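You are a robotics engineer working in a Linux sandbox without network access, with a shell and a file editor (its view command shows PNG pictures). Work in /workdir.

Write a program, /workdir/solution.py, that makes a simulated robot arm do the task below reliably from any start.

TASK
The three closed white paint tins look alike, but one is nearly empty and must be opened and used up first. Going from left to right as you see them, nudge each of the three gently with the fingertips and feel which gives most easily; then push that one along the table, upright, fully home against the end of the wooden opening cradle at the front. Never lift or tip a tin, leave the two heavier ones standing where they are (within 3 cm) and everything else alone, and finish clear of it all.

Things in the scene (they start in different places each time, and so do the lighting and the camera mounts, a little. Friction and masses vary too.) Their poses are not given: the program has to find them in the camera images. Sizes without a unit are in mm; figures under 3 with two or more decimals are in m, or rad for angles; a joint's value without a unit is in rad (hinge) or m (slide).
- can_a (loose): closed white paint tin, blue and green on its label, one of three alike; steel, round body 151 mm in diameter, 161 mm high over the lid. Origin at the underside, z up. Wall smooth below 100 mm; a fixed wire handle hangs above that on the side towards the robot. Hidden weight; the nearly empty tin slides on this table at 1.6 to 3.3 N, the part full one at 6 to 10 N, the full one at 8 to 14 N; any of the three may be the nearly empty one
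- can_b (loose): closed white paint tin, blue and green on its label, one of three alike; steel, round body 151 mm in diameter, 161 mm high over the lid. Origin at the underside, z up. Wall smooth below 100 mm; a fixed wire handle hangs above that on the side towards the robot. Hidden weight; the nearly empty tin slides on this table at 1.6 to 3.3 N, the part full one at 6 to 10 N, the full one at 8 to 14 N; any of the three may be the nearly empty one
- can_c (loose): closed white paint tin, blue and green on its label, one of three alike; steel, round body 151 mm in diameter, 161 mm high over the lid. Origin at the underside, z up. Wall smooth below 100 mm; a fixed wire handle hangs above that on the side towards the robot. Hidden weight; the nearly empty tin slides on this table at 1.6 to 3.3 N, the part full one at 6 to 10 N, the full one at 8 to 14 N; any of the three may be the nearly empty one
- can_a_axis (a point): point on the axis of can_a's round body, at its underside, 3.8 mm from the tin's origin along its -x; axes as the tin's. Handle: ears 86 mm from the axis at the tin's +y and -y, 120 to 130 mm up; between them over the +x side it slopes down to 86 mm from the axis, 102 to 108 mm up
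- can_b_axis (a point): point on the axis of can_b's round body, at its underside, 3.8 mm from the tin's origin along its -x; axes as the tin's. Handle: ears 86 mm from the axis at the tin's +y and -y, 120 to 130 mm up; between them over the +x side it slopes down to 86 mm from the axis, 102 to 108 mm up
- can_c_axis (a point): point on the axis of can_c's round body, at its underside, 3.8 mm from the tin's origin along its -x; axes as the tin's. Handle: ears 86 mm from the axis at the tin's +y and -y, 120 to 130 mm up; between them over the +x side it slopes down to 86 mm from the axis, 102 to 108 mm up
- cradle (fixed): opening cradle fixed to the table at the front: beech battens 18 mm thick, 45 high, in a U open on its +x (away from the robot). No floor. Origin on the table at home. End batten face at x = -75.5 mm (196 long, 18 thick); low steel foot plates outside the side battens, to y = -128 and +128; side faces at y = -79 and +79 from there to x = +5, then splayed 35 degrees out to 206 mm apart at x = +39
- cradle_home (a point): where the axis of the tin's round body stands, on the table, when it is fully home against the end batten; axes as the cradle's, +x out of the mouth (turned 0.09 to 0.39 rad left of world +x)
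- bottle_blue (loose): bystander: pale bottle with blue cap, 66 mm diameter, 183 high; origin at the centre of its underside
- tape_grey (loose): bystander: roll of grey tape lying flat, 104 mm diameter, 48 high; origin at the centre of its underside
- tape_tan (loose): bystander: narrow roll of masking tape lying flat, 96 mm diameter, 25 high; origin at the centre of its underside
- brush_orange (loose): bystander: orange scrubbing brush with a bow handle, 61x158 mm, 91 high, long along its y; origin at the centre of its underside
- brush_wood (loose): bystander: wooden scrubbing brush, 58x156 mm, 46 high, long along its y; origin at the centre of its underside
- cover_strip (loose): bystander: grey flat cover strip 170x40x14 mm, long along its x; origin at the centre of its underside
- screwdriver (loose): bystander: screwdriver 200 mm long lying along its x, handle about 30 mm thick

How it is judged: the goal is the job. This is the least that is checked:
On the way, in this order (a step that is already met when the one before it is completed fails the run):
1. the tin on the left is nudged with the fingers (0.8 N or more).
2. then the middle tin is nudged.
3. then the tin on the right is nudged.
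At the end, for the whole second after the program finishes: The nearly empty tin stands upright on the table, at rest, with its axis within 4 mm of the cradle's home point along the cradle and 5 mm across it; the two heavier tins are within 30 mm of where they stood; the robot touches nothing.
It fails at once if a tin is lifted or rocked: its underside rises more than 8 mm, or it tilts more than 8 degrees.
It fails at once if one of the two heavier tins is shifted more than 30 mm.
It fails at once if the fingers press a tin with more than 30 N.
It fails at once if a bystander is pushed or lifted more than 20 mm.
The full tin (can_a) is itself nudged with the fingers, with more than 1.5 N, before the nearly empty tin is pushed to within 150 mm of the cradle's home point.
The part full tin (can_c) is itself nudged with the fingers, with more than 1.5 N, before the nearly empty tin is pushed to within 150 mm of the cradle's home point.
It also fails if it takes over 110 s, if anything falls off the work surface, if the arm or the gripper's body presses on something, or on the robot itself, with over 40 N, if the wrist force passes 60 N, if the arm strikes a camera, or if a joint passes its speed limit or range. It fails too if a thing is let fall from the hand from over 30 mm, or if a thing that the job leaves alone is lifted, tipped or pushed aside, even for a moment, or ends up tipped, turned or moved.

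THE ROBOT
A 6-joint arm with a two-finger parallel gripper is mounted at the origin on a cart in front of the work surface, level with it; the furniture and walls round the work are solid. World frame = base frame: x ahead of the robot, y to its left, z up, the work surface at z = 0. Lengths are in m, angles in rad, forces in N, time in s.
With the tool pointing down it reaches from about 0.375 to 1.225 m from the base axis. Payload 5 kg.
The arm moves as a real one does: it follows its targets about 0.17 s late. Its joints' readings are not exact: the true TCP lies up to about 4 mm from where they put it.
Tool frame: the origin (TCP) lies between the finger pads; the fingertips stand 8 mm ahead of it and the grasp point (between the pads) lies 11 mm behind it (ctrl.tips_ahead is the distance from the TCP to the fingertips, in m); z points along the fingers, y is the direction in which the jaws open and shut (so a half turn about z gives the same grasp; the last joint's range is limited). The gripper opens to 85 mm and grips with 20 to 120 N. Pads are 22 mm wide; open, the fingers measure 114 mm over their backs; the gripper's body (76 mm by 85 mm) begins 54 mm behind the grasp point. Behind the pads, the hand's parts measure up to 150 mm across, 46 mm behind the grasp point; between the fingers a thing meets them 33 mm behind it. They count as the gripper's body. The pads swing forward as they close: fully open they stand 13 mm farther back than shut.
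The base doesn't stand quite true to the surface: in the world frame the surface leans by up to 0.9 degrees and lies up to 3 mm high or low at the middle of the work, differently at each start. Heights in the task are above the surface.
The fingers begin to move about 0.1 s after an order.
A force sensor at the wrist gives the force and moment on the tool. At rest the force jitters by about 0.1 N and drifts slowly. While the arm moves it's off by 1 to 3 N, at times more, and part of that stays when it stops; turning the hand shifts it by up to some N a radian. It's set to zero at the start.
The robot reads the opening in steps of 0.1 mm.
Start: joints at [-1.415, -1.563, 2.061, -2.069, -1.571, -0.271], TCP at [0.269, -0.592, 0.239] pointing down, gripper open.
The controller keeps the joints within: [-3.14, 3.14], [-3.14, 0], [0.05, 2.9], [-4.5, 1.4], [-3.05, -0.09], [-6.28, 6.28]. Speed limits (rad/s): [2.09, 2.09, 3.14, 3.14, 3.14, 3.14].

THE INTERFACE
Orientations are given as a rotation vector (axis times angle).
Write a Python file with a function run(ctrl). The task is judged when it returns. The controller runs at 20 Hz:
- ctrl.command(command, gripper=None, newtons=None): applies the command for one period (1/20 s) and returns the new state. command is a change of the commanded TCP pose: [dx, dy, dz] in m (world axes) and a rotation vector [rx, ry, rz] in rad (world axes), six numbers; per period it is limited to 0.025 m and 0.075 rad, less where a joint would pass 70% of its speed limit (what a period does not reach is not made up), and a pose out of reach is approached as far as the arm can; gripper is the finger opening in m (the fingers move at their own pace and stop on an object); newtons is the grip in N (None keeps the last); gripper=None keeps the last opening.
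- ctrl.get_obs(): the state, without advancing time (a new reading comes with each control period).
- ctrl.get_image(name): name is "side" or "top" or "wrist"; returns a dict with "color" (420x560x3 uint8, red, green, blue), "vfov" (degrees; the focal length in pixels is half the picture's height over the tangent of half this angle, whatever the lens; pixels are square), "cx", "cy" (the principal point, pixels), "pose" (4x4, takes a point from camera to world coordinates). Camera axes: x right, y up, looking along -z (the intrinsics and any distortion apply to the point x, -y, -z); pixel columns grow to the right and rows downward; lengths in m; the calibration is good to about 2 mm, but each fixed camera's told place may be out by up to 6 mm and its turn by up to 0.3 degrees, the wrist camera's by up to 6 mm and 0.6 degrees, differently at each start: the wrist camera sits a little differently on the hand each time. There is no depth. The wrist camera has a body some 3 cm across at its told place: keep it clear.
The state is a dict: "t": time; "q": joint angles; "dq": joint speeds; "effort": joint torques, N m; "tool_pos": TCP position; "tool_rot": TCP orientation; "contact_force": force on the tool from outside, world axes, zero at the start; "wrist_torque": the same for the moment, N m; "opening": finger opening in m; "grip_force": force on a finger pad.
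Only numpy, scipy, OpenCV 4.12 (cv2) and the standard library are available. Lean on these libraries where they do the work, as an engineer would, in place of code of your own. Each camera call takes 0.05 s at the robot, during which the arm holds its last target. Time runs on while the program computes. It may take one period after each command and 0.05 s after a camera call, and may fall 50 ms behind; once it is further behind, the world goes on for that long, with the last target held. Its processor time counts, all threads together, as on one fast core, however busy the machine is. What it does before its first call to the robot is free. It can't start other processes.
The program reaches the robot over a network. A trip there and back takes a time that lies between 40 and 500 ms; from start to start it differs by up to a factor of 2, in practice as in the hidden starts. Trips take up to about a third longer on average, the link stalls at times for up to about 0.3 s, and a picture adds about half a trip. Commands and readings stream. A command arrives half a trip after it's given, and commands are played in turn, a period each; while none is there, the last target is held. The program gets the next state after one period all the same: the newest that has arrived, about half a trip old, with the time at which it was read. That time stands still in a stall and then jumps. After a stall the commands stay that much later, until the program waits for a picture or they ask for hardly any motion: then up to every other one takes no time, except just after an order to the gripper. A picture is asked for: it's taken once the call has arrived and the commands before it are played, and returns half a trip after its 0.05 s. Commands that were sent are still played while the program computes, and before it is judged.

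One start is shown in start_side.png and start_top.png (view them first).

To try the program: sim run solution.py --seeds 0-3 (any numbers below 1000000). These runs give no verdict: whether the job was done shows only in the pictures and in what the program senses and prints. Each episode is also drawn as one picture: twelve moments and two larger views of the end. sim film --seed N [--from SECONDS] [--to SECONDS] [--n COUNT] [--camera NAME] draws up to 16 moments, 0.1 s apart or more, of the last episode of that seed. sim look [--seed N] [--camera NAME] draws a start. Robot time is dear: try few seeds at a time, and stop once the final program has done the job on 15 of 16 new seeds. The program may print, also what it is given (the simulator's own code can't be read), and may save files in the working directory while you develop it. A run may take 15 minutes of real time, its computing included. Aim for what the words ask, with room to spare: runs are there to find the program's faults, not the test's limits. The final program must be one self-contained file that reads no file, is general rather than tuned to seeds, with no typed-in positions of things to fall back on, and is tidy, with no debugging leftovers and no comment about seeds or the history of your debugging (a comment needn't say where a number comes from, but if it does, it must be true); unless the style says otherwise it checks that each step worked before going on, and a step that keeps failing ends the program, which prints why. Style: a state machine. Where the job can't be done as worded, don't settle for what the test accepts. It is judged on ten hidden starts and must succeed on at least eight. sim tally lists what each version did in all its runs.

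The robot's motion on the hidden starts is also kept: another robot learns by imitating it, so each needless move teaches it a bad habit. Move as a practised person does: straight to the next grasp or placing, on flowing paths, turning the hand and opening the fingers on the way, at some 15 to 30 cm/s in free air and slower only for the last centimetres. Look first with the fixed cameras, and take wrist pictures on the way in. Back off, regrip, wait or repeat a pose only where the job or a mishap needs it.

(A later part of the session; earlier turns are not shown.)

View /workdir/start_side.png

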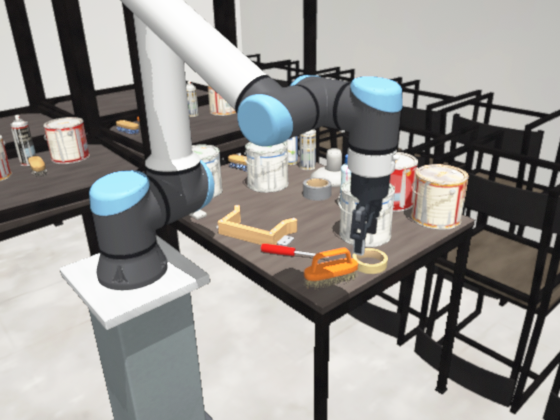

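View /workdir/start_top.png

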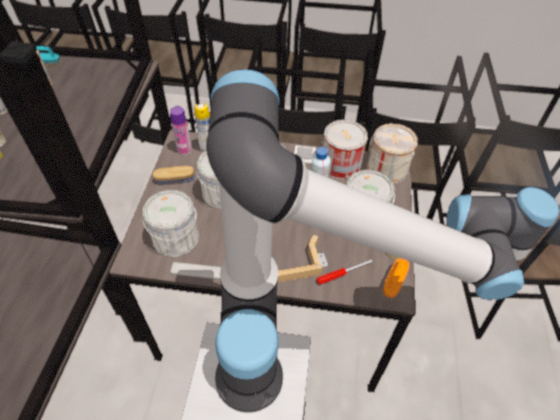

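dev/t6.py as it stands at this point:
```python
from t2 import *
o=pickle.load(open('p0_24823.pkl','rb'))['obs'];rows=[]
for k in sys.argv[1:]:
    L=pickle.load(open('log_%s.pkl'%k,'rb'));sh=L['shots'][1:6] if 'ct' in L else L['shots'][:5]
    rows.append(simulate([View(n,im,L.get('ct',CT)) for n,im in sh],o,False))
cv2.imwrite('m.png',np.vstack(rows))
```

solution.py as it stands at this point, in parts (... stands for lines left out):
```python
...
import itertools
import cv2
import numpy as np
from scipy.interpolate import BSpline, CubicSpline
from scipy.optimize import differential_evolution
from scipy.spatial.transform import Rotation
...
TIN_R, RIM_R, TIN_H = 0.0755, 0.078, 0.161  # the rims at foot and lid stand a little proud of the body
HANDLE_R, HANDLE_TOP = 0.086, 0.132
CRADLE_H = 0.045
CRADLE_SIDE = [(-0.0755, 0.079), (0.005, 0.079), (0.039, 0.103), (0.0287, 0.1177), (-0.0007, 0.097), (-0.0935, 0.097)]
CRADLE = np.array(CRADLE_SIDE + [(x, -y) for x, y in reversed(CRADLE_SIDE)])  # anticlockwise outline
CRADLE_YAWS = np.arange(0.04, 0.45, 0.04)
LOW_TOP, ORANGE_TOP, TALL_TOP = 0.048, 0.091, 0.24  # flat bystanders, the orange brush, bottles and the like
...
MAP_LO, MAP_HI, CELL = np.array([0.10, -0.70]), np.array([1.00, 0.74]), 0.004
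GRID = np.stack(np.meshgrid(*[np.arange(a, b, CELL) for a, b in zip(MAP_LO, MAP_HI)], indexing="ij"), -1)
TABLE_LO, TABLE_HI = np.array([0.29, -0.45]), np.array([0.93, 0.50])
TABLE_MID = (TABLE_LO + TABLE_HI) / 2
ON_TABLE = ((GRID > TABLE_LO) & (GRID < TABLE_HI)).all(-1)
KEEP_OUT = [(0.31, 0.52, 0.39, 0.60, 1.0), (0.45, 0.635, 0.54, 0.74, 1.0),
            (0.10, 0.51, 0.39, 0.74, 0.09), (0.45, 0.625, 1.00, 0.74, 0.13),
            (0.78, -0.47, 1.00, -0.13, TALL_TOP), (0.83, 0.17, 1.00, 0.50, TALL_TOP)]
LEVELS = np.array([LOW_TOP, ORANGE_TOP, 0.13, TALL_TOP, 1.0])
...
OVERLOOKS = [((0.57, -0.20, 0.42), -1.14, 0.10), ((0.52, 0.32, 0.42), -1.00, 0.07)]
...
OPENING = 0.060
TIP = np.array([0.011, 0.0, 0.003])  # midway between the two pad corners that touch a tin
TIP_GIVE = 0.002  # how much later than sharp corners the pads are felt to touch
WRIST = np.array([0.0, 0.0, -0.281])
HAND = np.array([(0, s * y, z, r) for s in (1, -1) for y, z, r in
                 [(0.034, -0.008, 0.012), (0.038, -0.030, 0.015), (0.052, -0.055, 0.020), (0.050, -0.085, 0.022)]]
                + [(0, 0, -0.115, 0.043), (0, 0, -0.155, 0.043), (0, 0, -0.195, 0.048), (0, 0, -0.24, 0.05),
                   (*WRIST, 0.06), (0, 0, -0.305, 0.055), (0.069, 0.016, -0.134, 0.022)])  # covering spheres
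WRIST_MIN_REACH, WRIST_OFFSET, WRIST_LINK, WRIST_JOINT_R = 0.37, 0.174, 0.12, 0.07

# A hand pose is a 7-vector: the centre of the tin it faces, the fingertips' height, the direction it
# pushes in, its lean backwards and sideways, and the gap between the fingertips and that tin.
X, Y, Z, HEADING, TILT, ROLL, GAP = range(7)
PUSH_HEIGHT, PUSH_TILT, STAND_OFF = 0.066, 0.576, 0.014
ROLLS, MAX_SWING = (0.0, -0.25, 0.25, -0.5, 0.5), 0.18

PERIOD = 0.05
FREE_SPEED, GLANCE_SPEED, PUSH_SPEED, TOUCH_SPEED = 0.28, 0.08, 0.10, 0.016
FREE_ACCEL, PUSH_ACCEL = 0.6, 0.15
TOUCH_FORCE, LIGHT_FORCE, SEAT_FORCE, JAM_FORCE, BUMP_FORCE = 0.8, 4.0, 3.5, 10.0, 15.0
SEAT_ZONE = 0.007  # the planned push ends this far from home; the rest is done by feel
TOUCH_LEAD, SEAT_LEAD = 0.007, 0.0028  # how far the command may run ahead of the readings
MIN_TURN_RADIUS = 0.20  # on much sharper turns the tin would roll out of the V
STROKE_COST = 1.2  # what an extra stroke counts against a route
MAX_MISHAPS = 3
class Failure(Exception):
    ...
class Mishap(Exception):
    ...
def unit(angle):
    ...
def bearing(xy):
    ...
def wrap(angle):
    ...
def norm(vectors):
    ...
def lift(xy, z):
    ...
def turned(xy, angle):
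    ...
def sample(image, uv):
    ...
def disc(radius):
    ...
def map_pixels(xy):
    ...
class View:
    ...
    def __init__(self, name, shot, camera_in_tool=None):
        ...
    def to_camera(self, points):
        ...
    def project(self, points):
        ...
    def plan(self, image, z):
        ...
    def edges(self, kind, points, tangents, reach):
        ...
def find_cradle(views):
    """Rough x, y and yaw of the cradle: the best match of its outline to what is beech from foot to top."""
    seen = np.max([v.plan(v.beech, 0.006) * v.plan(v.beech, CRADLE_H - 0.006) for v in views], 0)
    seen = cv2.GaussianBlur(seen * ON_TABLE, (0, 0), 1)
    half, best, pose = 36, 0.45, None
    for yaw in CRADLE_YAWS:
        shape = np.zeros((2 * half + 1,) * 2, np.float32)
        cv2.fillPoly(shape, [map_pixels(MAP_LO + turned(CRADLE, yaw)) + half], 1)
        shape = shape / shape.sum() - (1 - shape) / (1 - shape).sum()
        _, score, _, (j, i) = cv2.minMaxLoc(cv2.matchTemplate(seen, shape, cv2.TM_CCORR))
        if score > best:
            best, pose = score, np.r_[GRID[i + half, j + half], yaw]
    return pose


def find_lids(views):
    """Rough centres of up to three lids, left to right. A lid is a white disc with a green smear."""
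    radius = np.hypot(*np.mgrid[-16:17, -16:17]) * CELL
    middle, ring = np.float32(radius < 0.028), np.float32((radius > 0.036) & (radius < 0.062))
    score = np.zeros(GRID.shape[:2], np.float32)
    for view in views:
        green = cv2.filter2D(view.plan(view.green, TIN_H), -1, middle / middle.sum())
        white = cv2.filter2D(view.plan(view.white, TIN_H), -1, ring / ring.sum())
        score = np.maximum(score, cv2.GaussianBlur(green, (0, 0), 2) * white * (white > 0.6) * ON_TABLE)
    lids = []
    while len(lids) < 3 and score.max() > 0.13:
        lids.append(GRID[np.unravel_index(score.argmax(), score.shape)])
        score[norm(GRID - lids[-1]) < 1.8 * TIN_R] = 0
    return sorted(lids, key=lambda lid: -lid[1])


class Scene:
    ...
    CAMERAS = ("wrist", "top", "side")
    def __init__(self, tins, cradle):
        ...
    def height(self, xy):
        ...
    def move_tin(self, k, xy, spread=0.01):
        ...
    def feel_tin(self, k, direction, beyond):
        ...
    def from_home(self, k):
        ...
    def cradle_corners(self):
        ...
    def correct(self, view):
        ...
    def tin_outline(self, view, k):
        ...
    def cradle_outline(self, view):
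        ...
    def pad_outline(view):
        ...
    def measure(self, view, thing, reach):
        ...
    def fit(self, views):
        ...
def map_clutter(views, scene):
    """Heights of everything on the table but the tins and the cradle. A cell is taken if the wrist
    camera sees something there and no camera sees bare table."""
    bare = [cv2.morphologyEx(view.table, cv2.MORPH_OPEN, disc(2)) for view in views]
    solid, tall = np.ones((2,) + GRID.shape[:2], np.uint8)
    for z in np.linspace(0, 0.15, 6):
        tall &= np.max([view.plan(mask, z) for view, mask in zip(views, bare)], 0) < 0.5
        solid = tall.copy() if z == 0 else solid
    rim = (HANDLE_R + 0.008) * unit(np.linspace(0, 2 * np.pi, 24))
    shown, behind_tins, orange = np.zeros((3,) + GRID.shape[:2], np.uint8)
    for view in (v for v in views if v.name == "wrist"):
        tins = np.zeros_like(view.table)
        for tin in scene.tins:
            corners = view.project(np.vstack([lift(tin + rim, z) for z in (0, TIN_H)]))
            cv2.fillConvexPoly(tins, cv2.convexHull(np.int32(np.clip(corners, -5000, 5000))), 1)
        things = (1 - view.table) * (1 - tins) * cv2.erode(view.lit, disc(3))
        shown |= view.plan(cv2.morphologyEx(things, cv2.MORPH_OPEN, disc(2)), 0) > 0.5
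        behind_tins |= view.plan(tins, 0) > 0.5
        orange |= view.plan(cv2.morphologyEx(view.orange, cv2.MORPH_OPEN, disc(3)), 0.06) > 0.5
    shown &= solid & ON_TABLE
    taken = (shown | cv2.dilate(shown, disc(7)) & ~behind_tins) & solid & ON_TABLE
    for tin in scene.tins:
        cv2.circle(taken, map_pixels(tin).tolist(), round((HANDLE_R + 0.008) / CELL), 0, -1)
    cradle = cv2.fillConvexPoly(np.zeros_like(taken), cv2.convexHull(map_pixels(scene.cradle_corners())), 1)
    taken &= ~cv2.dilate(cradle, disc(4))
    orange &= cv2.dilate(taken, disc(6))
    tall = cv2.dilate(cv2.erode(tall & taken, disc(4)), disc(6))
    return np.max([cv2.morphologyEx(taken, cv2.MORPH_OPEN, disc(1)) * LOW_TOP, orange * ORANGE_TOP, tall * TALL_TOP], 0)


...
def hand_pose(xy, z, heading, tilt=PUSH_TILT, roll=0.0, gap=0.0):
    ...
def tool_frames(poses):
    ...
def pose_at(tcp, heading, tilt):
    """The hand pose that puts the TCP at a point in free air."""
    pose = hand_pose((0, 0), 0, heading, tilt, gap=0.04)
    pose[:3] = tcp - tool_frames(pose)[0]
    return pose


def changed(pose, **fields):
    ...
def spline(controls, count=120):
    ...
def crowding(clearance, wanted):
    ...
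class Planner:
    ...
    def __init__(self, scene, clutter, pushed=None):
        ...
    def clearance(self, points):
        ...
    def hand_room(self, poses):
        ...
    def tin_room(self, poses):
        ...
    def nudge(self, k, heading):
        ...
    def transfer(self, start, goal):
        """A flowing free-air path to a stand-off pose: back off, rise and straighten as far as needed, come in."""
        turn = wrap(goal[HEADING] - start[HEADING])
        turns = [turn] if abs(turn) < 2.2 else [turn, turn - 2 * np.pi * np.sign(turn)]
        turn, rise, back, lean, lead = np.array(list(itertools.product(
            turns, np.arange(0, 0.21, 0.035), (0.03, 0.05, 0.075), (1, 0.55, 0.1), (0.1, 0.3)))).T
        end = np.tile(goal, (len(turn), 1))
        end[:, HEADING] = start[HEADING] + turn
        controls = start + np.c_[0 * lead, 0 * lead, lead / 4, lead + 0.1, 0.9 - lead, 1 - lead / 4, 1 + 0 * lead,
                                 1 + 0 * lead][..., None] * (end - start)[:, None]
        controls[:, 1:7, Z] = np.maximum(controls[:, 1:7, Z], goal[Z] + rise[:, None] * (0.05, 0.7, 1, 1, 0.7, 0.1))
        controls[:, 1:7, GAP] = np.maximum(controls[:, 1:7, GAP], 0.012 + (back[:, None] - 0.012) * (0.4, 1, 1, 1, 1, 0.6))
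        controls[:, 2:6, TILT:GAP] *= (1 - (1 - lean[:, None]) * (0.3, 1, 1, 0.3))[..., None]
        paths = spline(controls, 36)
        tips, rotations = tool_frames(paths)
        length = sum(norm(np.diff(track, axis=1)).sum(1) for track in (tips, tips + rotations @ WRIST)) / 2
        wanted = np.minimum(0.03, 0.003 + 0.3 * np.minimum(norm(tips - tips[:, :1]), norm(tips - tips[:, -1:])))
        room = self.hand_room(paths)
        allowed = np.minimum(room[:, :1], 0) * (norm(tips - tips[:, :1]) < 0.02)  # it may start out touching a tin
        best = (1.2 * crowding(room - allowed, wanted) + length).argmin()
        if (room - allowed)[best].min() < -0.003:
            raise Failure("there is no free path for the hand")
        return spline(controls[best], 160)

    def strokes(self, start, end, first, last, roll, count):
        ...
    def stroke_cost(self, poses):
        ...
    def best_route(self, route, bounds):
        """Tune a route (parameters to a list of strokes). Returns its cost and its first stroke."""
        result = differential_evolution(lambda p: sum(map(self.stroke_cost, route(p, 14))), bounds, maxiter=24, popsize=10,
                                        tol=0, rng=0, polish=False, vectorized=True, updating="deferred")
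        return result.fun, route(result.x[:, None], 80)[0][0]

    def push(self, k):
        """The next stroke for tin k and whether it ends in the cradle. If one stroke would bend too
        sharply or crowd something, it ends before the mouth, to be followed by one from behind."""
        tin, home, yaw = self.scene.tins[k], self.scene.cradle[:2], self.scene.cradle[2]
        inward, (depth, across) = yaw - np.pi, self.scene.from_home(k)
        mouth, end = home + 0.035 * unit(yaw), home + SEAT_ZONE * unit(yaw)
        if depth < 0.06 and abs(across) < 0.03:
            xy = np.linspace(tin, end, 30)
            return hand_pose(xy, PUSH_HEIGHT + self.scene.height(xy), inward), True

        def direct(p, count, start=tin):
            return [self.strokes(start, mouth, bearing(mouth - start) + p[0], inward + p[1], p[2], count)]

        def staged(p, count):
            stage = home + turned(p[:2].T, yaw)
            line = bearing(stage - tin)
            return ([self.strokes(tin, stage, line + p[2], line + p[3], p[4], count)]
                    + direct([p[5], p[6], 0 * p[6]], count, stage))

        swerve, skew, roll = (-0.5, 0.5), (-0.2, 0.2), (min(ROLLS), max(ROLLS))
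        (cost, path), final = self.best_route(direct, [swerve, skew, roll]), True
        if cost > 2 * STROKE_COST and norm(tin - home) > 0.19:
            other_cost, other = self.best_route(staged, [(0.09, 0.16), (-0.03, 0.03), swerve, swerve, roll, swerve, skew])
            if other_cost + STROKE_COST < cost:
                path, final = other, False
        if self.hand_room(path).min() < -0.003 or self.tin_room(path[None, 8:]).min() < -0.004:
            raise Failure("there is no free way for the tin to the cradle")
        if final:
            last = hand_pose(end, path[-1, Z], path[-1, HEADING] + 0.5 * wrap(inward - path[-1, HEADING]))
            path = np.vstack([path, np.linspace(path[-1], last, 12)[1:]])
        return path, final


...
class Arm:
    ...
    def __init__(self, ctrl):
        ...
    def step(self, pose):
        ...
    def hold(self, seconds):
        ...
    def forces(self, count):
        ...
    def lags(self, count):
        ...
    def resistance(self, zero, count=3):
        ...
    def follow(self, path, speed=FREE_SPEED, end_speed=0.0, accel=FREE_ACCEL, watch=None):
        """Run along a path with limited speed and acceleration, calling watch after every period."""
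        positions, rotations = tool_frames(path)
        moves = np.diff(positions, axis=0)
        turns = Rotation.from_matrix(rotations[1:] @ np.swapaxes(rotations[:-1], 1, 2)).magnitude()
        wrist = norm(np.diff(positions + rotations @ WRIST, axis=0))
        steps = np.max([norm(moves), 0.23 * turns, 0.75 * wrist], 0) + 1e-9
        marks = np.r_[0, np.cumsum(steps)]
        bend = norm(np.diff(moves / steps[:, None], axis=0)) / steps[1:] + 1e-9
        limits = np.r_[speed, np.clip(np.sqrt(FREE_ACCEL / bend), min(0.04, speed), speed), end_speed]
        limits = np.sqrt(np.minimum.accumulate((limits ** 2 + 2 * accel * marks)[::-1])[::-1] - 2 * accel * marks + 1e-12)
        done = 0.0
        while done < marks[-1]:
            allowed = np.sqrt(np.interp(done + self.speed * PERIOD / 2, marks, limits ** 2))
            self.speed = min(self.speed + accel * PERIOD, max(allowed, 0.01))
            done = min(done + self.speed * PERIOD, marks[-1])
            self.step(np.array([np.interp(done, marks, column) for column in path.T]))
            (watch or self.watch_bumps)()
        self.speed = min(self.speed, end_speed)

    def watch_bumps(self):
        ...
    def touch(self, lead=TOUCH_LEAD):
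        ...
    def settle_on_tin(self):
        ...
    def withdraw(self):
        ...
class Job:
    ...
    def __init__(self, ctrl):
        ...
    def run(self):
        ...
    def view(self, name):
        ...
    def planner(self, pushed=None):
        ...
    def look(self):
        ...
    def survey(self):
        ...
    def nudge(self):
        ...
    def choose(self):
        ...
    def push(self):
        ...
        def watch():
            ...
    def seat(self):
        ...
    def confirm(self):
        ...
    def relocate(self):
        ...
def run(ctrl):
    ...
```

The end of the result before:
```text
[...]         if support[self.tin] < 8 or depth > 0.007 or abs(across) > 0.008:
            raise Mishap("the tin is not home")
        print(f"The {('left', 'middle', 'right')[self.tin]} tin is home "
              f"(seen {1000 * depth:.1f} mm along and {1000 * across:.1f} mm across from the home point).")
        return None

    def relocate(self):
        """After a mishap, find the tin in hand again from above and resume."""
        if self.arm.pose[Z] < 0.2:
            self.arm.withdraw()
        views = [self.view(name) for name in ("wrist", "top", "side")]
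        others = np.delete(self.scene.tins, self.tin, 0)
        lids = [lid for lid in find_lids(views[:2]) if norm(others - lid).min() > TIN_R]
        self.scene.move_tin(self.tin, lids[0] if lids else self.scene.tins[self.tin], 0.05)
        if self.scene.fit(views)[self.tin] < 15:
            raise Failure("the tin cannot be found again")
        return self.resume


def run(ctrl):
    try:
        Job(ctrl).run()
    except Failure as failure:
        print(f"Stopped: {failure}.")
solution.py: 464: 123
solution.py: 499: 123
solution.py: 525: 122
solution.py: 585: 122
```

```bash
cd /workdir; python3 - <<'E'
s=open('solution.py').read()
def rep(a,b):
    global s
    assert s.count(a)==1,(a,s.count(a)); s=s.replace(a,b)
a=s.index("        controls = start + np.c_[0 * lead");b=s.index("        paths = spline(controls, 36)")
s=s[:a]+'''        progress = np.array([0, 0, 0, 0.1, 0.9, 1, 1, 1]) + np.outer(lead, (0, 0, 0.25, 1, -1, -0.25, 0, 0))
        controls = start + progress[..., None] * (end - start)[:, None]
        inner = controls[:, 1:-1]
        inner[..., Z] = np.maximum(inner[..., Z], goal[Z] + np.outer(rise, (0.05, 0.7, 1, 1, 0.7, 0.1)))
        inner[..., GAP] = np.maximum(inner[..., GAP], 0.012 + np.outer(back - 0.012, (0.4, 1, 1, 1, 1, 0.6)))
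        inner[..., [TILT, ROLL]] *= (1 - np.outer(1 - lean, (0, 0.3, 1, 1, 0.3, 0)))[..., None]
'''+s[b:]
rep('''sum(map(self.stroke_cost, route(p, 14))), bounds, maxiter=24, popsize=10,
                                        tol=0, rng=0, polish=False, vectorized=True, updating="deferred")''','''sum(map(self.stroke_cost, route(p, 14))), bounds, maxiter=24,
                                        popsize=10, tol=0, rng=0, polish=False, vectorized=True, updating="deferred")''')
rep('''            other_cost, other = self.best_route(staged, [(0.09, 0.16), (-0.03, 0.03), swerve, swerve, roll, swerve, skew])
''','''            before_mouth = [(0.09, 0.16), (-0.03, 0.03)]
            other_cost, other = self.best_route(staged, before_mouth + [swerve, swerve, roll, swerve, skew])
''')
rep('''        limits = np.sqrt(np.minimum.accumulate((limits ** 2 + 2 * accel * marks)[::-1])[::-1] - 2 * accel * marks + 1e-12)
''','''        braking = 2 * accel * marks
        squares = np.minimum.accumulate((limits ** 2 + braking)[::-1])[::-1] - braking  # slow down in time
''')
rep("np.sqrt(np.interp(done + self.speed * PERIOD / 2, marks, limits ** 2))","np.sqrt(np.interp(done + self.speed * PERIOD / 2, marks, squares))")
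rep('''    solid, tall = np.ones((2,) + GRID.shape[:2], np.uint8)
    for z in np.linspace(0, 0.15, 6):
        tall &= np.max([view.plan(mask, z) for view, mask in zip(views, bare)], 0) < 0.5
        solid = tall.copy() if z == 0 else solid
''','''    hidden = np.uint8([np.max([view.plan(mask, z) for view, mask in zip(views, bare)], 0) < 0.5
                       for z in np.linspace(0, 0.15, 6)])
    solid, tall = hidden[0], hidden.min(0)
''')
rep("X, Y, Z, HEADING, TILT, ROLL, GAP = range(7)","Z, HEADING, TILT, ROLL, GAP = range(2, 7)")
open('solution.py','w').write(s)
E
awk 'length>120{print FNR": "length}' solution.py; cd dev; cat > sc.py <<'E'
import sys;sys.path.insert(0,'..')
import glob,pickle,numpy as np
src=open('../solution.py').read().replace("    return pose\n\n\ndef find_lids","    print(' cradle %.2f'%best,end='');return pose\n\n\ndef find_lids").replace("while len(lids) < 3 and score.max() > 0.13:","while len(lids) < 4:\n        print(' %.2f'%score.max(),end='')")
exec(src)
CT=np.eye(4);CT[:3]=[[0, 0.9603, 0.2788, 0.0693], [1, 0, 0, 0.016], [0, 0.2788, -0.9603, -0.1344]]
for f in sorted(glob.glob('log_*.pkl')):
    L=pickle.load(open(f,'rb'));sh=L['shots'][1:6] if 'ct' in L else L['shots'][:5]
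    V=[View(n,im,CT) for n,im in sh];print(f,end='');find_cradle(V[:2]);find_lids(V[1:]);print()
E
python3 sc.py; OPENBLAS_NUM_THREADS=1 python3 t6.py 420 | cut -c1-190
```

```text
log_24823.pkl cradle 0.77 0.37 0.35 0.33 0.02
log_33856.pkl cradle 0.74 0.37 0.33 0.27 0.02
log_4074.pkl cradle 0.80 0.38 0.37 0.26 0.00
log_420.pkl cradle 0.75 0.38 0.36 0.27 0.02
log_51757.pkl cradle 0.73 0.36 0.34 0.28 0.01
log_53460.pkl cradle 0.81 0.37 0.35 0.34 0.03
log_68089.pkl cradle 0.80 0.36 0.35 0.28 0.04
log_72692.pkl cradle 0.76 0.38 0.36 0.34 0.00
log_84767.pkl cradle 0.79 0.35 0.35 0.33 0.00
log_96776.pkl cradle 0.73 0.37 0.36 0.31 0.02
fit 0.11699896499999995 0.0361646000000001 [175 118 162 281] [ 0.4393  0.3363  0.6766  0.2147  0.6369 -0.2906] [ 0.407 -0.033  0.227] [ 0.0014  0.0083 -0.0101]
 nudge 0 [-0.5    0.576  0.   ] room 0.047 cpu 0.00 T[2.1s top 0.42 gap 0.050 room 0.004 mid 0.029 cpu 0.02]
 nudge 1 [-1.3    0.576  0.   ] room 0.037 cpu 0.00 T[2.6s top 0.20 gap 0.050 room -0.009 mid 0.025 cpu 0.02]
 nudge 2 [-1.3    0.576  0.   ] room 0.068 cpu 0.00 T[3.2s top 0.21 gap 0.075 room -0.009 mid 0.023 cpu 0.02]
  push 0 False h [-1.64 -1.48] roll -0.49199645045486373 end [0.117 0.005] R 0.34 tin 0.010 hand 0.019 cpu 0.27 T[3.8s top 0.24 gap 0.050 room -0.009 mid 0.010 cpu 0.02]
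  push 0 True h [-2.8  -2.91] roll 0.05543944994602168 end [ 0.007 -0.   ] R 0.53 tin 0.007 hand 0.023 cpu 0.07 T[2.0s top 0.10 gap 0.030 room -0.009 mid 0.011 cpu 0.02]
  push 1 True h [-2.01 -2.89] roll 0.08950040711881635 end [ 0.007 -0.   ] R 0.38 tin 0.010 hand 0.029 cpu 0.06 T[3.3s top 0.24 gap 0.050 room -0.009 mid 0.021 cpu 0.02]
  push 2 False h [1.79 2.34] roll -0.025589288893053286 end [ 0.104 -0.013] R 0.48 tin 0.022 hand 0.041 cpu 0.26 T[3.4s top 0.11 gap 0.050 room -0.009 mid 0.032 cpu 0.04]
  push 2 True h [3.14 3.29] roll -0.002372218953782701 end [ 0.007 -0.   ] R 0.35 tin 0.007 hand 0.027 cpu 0.06 T[1.5s top 0.07 gap 0.030 room -0.009 mid 0.014 cpu 0.02]
```

```bash
cd /workdir; sim run solution.py --seeds 100-103
```

```text
seed 100: ran (38.12 s, 0.42 s of it while the program computed)
  peaks (forces smoothed over 0.04 s; joint_speed as a share of its limit): {'wrist_N': 13.87, 'joint_speed': 0.36}
  printed:
    Sliding forces, left to right: 1.7, 5.5, 8.4 N.
    The left tin is home (seen 0.4 mm along and 1.3 mm across from the home point).
seed 101: ran (32.93 s, 0.13 s of it while the program computed)
  peaks (forces smoothed over 0.04 s; joint_speed as a share of its limit): {'wrist_N': 13.04, 'joint_speed': 0.37}
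  printed:
    Sliding forces, left to right: 5.3, 1.3, 6.7 N.
    The middle tin is home (seen 0.4 mm along and 0.9 mm across from the home point).
seed 102: ran (34.69 s, 0.15 s of it while the program computed)
  peaks (forces smoothed over 0.04 s; joint_speed as a share of its limit): {'wrist_N': 13.64, 'joint_speed': 0.32}
  printed:
    Sliding forces, left to right: 5.5, 1.3, 6.9 N.
    The middle tin is home (seen 0.6 mm along and 1.3 mm across from the home point).
seed 103: ran (33.7 s, 0.12 s of it while the program computed)
  peaks (forces smoothed over 0.04 s; joint_speed as a share of its limit): {'wrist_N': 12.24, 'joint_speed': 0.36}
  printed:
    Sliding forces, left to right: 5.4, 1.4, 8.0 N.
    The middle tin is home (seen 1.4 mm along and 3.2 mm across from the home point).
seed 100 drawn, picture: /workdir/pics/film_24_100.png
seed 101 drawn, picture: /workdir/pics/film_24_101.png
seed 102 drawn, picture: /workdir/pics/film_24_102.png
seed 103 drawn, picture: /workdir/pics/film_24_103.png
4 run
```

View /workdir/pics/film_24_100.png

```bash
cd /workdir; sim run solution.py --seeds 104-109
```

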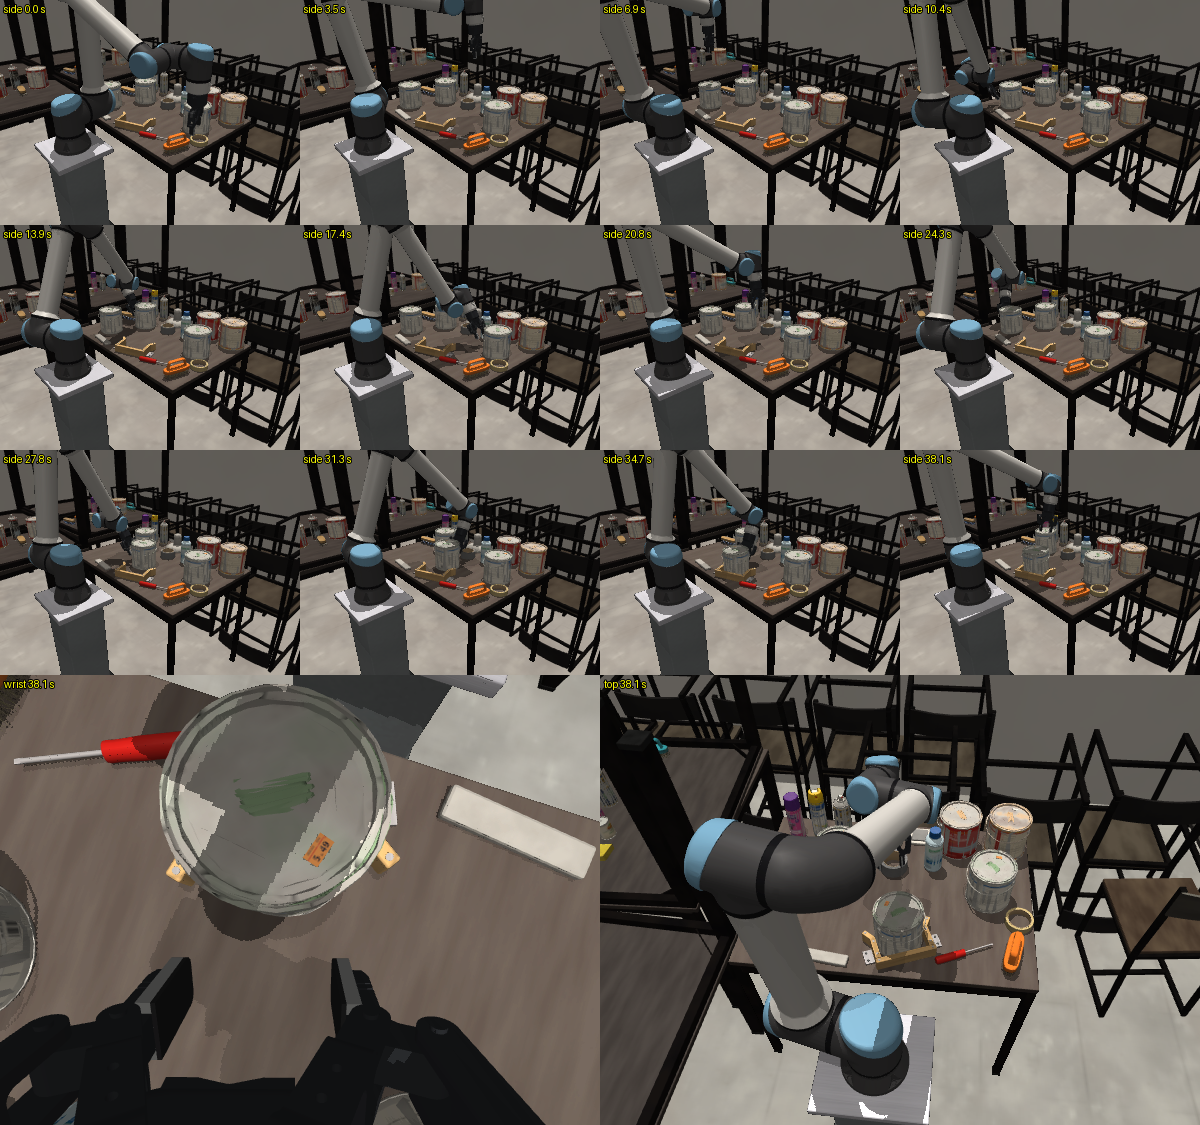

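```text
seed 104: ran (37.85 s, 0.4 s of it while the program computed)
  peaks (forces smoothed over 0.04 s; joint_speed as a share of its limit): {'wrist_N': 12.28, 'joint_speed': 0.5}
  printed:
    Sliding forces, left to right: 5.0, 6.5, 1.7 N.
    The right tin is home (seen 1.3 mm along and 1.3 mm across from the home point).
seed 105: ran (39.49 s, 0.4 s of it while the program computed)
  peaks (forces smoothed over 0.04 s; joint_speed as a share of its limit): {'wrist_N': 12.68, 'joint_speed': 0.36}
  printed:
    Sliding forces, left to right: 2.3, 9.9, 7.4 N.
    The left tin is home (seen -1.2 mm along and 1.8 mm across from the home point).
seed 106: ran (33.56 s, 0.14 s of it while the program computed)
  peaks (forces smoothed over 0.04 s; joint_speed as a share of its limit): {'wrist_N': 12.15, 'joint_speed': 0.36}
  printed:
    Sliding forces, left to right: 6.7, 1.4, 4.7 N.
    The middle tin is home (seen -0.2 mm along and 1.4 mm across from the home point).
seed 107: ran (33.91 s, 0.12 s of it while the program computed)
  peaks (forces smoothed over 0.04 s; joint_speed as a share of its limit): {'wrist_N': 13.17, 'joint_speed': 0.36}
  printed:
    Sliding forces, left to right: 6.0, 1.9, 8.7 N.
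    The middle tin is home (seen -0.3 mm along and 0.4 mm across from the home point).
seed 108: ran (32.57 s, 0.12 s of it while the program computed)
  peaks (forces smoothed over 0.04 s; joint_speed as a share of its limit): {'wrist_N': 13.1, 'joint_speed': 0.36}
  printed:
    Sliding forces, left to right: 7.1, 1.5, 9.4 N.
    The middle tin is home (seen -0.0 mm along and 1.3 mm across from the home point).
seed 109: ran (41.65 s, 0.32 s of it while the program computed)
  peaks (forces smoothed over 0.04 s; joint_speed as a share of its limit): {'wrist_N': 12.4, 'joint_speed': 0.4}
  printed:
    Sliding forces, left to right: 1.8, 5.2, 8.0 N.
    The left tin is home (seen 1.3 mm along and 0.7 mm across from the home point).
seed 104 drawn, picture: /workdir/pics/film_30_104.png
seed 105 drawn, picture: /workdir/pics/film_30_105.png
seed 106 drawn, picture: /workdir/pics/film_30_106.png
seed 107 drawn, picture: /workdir/pics/film_30_107.png
seed 108 drawn, picture: /workdir/pics/film_30_108.png
seed 109 drawn, picture: /workdir/pics/film_30_109.png
6 run
```

```bash
cd /workdir; sim run solution.py --seeds 110-115; sim tally solution.py; python3 - <<'E'
import cv2,glob,numpy as np
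I=[]
for s in range(100,116):
    im=cv2.imread(sorted(glob.glob(f'/workdir/pics/film_*_{s}.png'))[-1])
    a=cv2.resize(im[50:170,60:260],None,fx=1.6,fy=1.6,interpolation=cv2.INTER_CUBIC);b=cv2.resize(im[500:620,960:1160],None,fx=1.6,fy=1.6,interpolation=cv2.INTER_CUBIC)
    c=np.hstack([a,b]);c=(255*(c/255.)**.7).astype('u1');cv2.putText(c,str(s),(4,185),0,.6,(0,255,255),2);I.append(c)
I+=[0*I[0]]*2
cv2.imwrite('/workdir/dev/m.png',np.vstack([np.hstack(I[i:i+3]) for i in range(0,18,3)]))
E
```

View /workdir/dev/m.png

```text
seed 110: ran (32.5 s, 0.13 s of it while the program computed)
  peaks (forces smoothed over 0.04 s; joint_speed as a share of its limit): {'wrist_N': 12.94, 'joint_speed': 0.33}
  printed:
    Sliding forces, left to right: 6.0, 1.9, 8.1 N.
    The middle tin is home (seen 0.8 mm along and 0.3 mm across from the home point).
seed 111: ran (38.61 s, 0.42 s of it while the program computed)
  peaks (forces smoothed over 0.04 s; joint_speed as a share of its limit): {'wrist_N': 12.66, 'joint_speed': 0.36}
  printed:
    Sliding forces, left to right: 1.5, 6.2, 9.5 N.
    The left tin is home (seen 0.1 mm along and -0.1 mm across from the home point).
seed 112: ran (38.33 s, 0.41 s of it while the program computed)
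  peaks (forces smoothed over 0.04 s; joint_speed as a share of its limit): {'wrist_N': 12.26, 'joint_speed': 0.49}
  printed:
    Sliding forces, left to right: 8.4, 5.9, 1.7 N.
    The right tin is home (seen 1.4 mm along and 0.5 mm across from the home point).
seed 113: ran (32.19 s, 0.11 s of it while the program computed)
  peaks (forces smoothed over 0.04 s; joint_speed as a share of its limit): {'wrist_N': 15.88, 'joint_speed': 0.36}
  printed:
    Sliding forces, left to right: 6.7, 1.6, 8.9 N.
    The middle tin is home (seen 0.6 mm along and 2.3 mm across from the home point).
seed 114: ran (39.71 s, 0.4 s of it while the program computed)
  peaks (forces smoothed over 0.04 s; joint_speed as a share of its limit): {'wrist_N': 12.24, 'joint_speed': 0.37}
  printed:
    Sliding forces, left to right: 1.9, 8.6, 6.5 N.
    The left tin is home (seen 1.1 mm along and 0.8 mm across from the home point).
seed 115: ran (37.65 s, 0.38 s of it while the program computed)
  peaks (forces smoothed over 0.04 s; joint_speed as a share of its limit): {'wrist_N': 13.47, 'joint_speed': 0.5}
  printed:
    Sliding forces, left to right: 6.7, 8.7, 1.7 N.
    The right tin is home (seen 0.7 mm along and 1.0 mm across from the home point).
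seed 110 drawn, picture: /workdir/pics/film_36_110.png
seed 111 drawn, picture: /workdir/pics/film_36_111.png
seed 112 drawn, picture: /workdir/pics/film_36_112.png
seed 113 drawn, picture: /workdir/pics/film_36_113.png
seed 114 drawn, picture: /workdir/pics/film_36_114.png
seed 115 drawn, picture: /workdir/pics/film_36_115.png
6 run
version 1, dev/p0.py: 1 runs, on seeds 1; peak wrist force 0 N, highest fall 0 mm, largest shift of a thing to be left alone 0 mm
version 2, dev/p1.py: 3 runs, on seeds 1-3; peak wrist force 1 N, highest fall 0 mm, largest shift of a thing to be left alone 0 mm
version 3, dev/p2.py: 1 runs, on seeds 1; peak wrist force 8 N, highest fall 0 mm, largest shift of a thing to be left alone 6 mm
version 4, dev/logged.py: 1 runs, on seeds 1; peak wrist force 8 N, highest fall 0 mm, largest shift of a thing to be left alone 4 mm
version 5, dev/logged.py: 4 runs, on seeds 1-4; peak wrist force 11 N, highest fall 0 mm, largest shift of a thing to be left alone 6 mm
version 6, dev/logged.py: 6 runs, on seeds 10-15; peak wrist force 11 N, highest fall 0 mm, largest shift of a thing to be left alone 6 mm
version 7, dev/logged.py: 3 runs, on seeds 11,13-14; peak wrist force 13 N, highest fall 0 mm, largest shift of a thing to be left alone 6 mm
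version 8, dev/fault.py: 1 runs, on seeds 12; peak wrist force 11 N, highest fall 0 mm, largest shift of a thing to be left alone 5 mm
version 9, solution.py as it stands: 16 runs, on seeds 100-115; peak wrist force 16 N, highest fall 0 mm, largest shift of a thing to be left alone 6 mm
```

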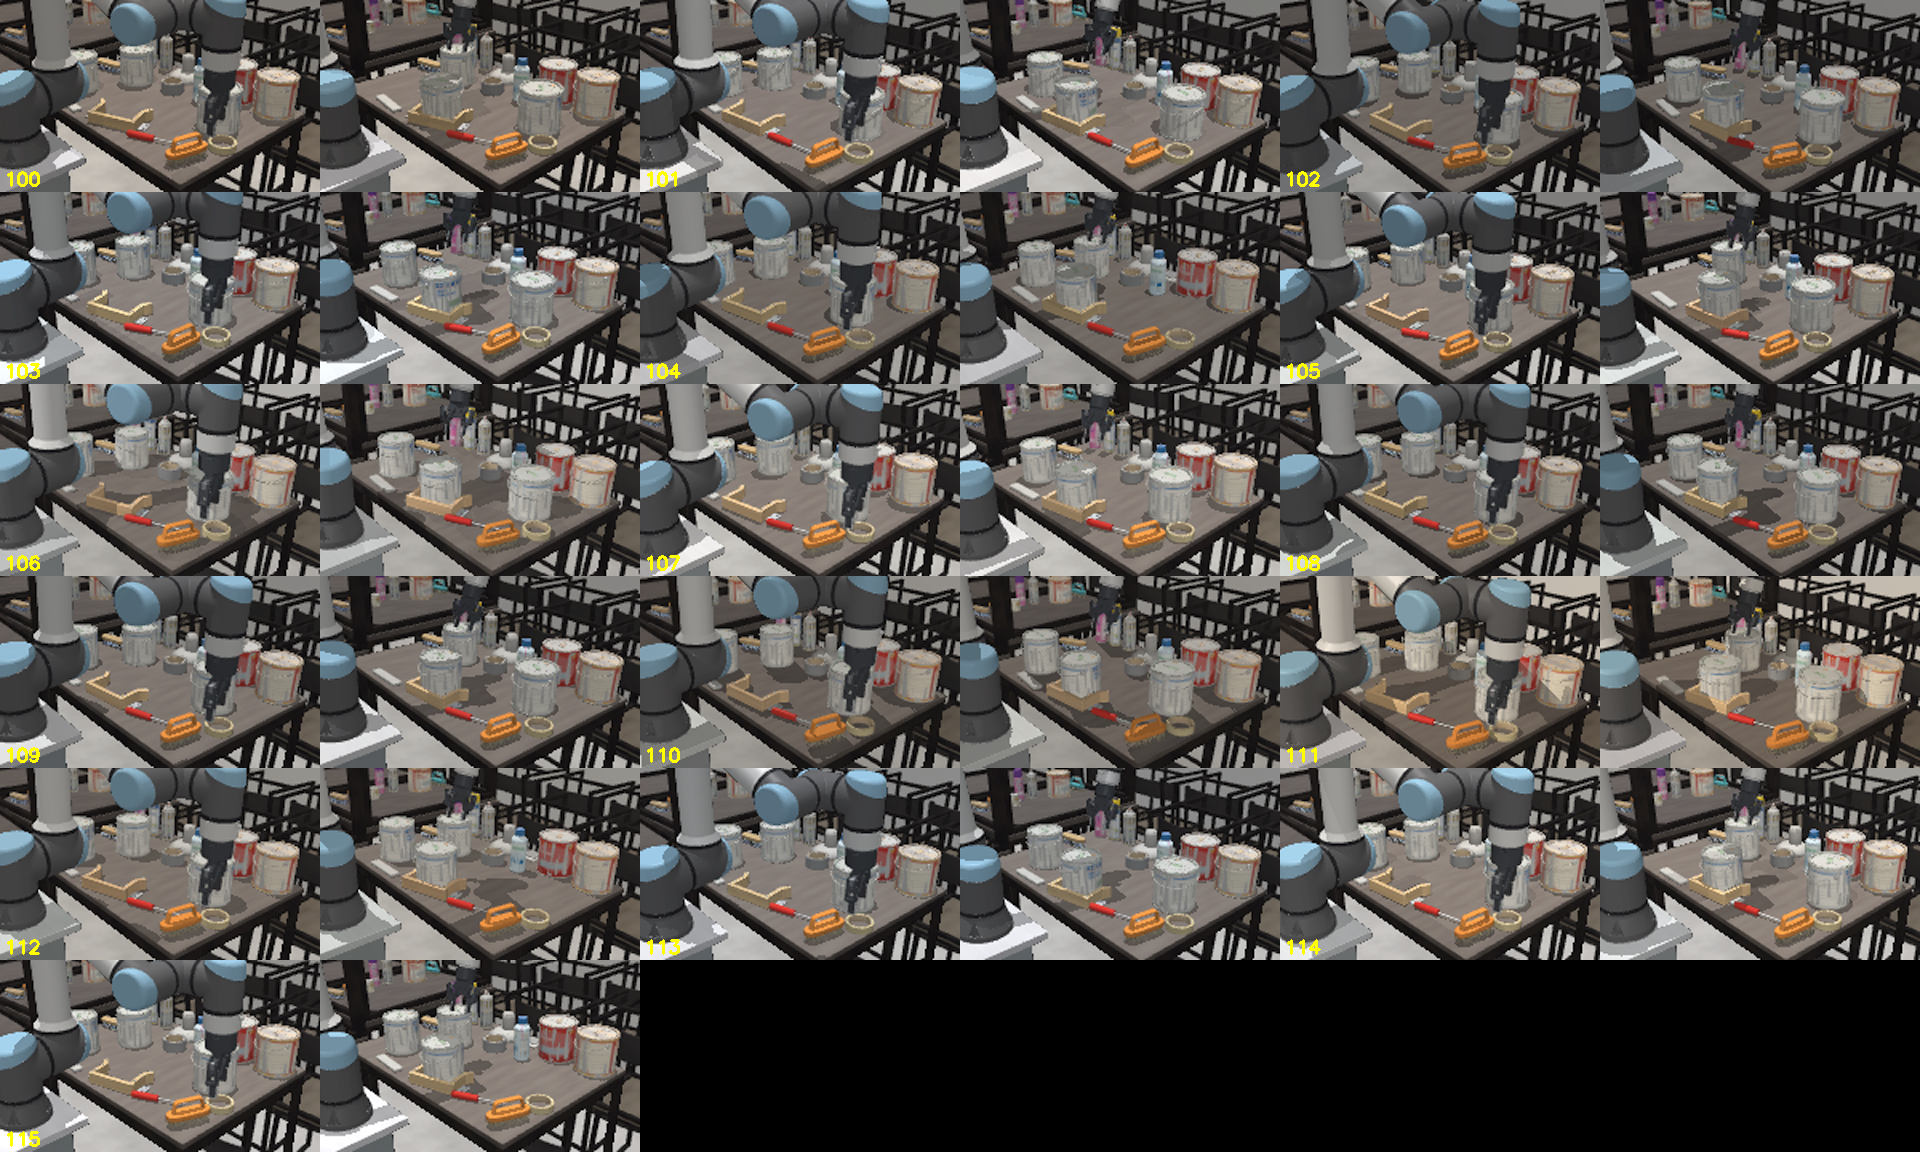

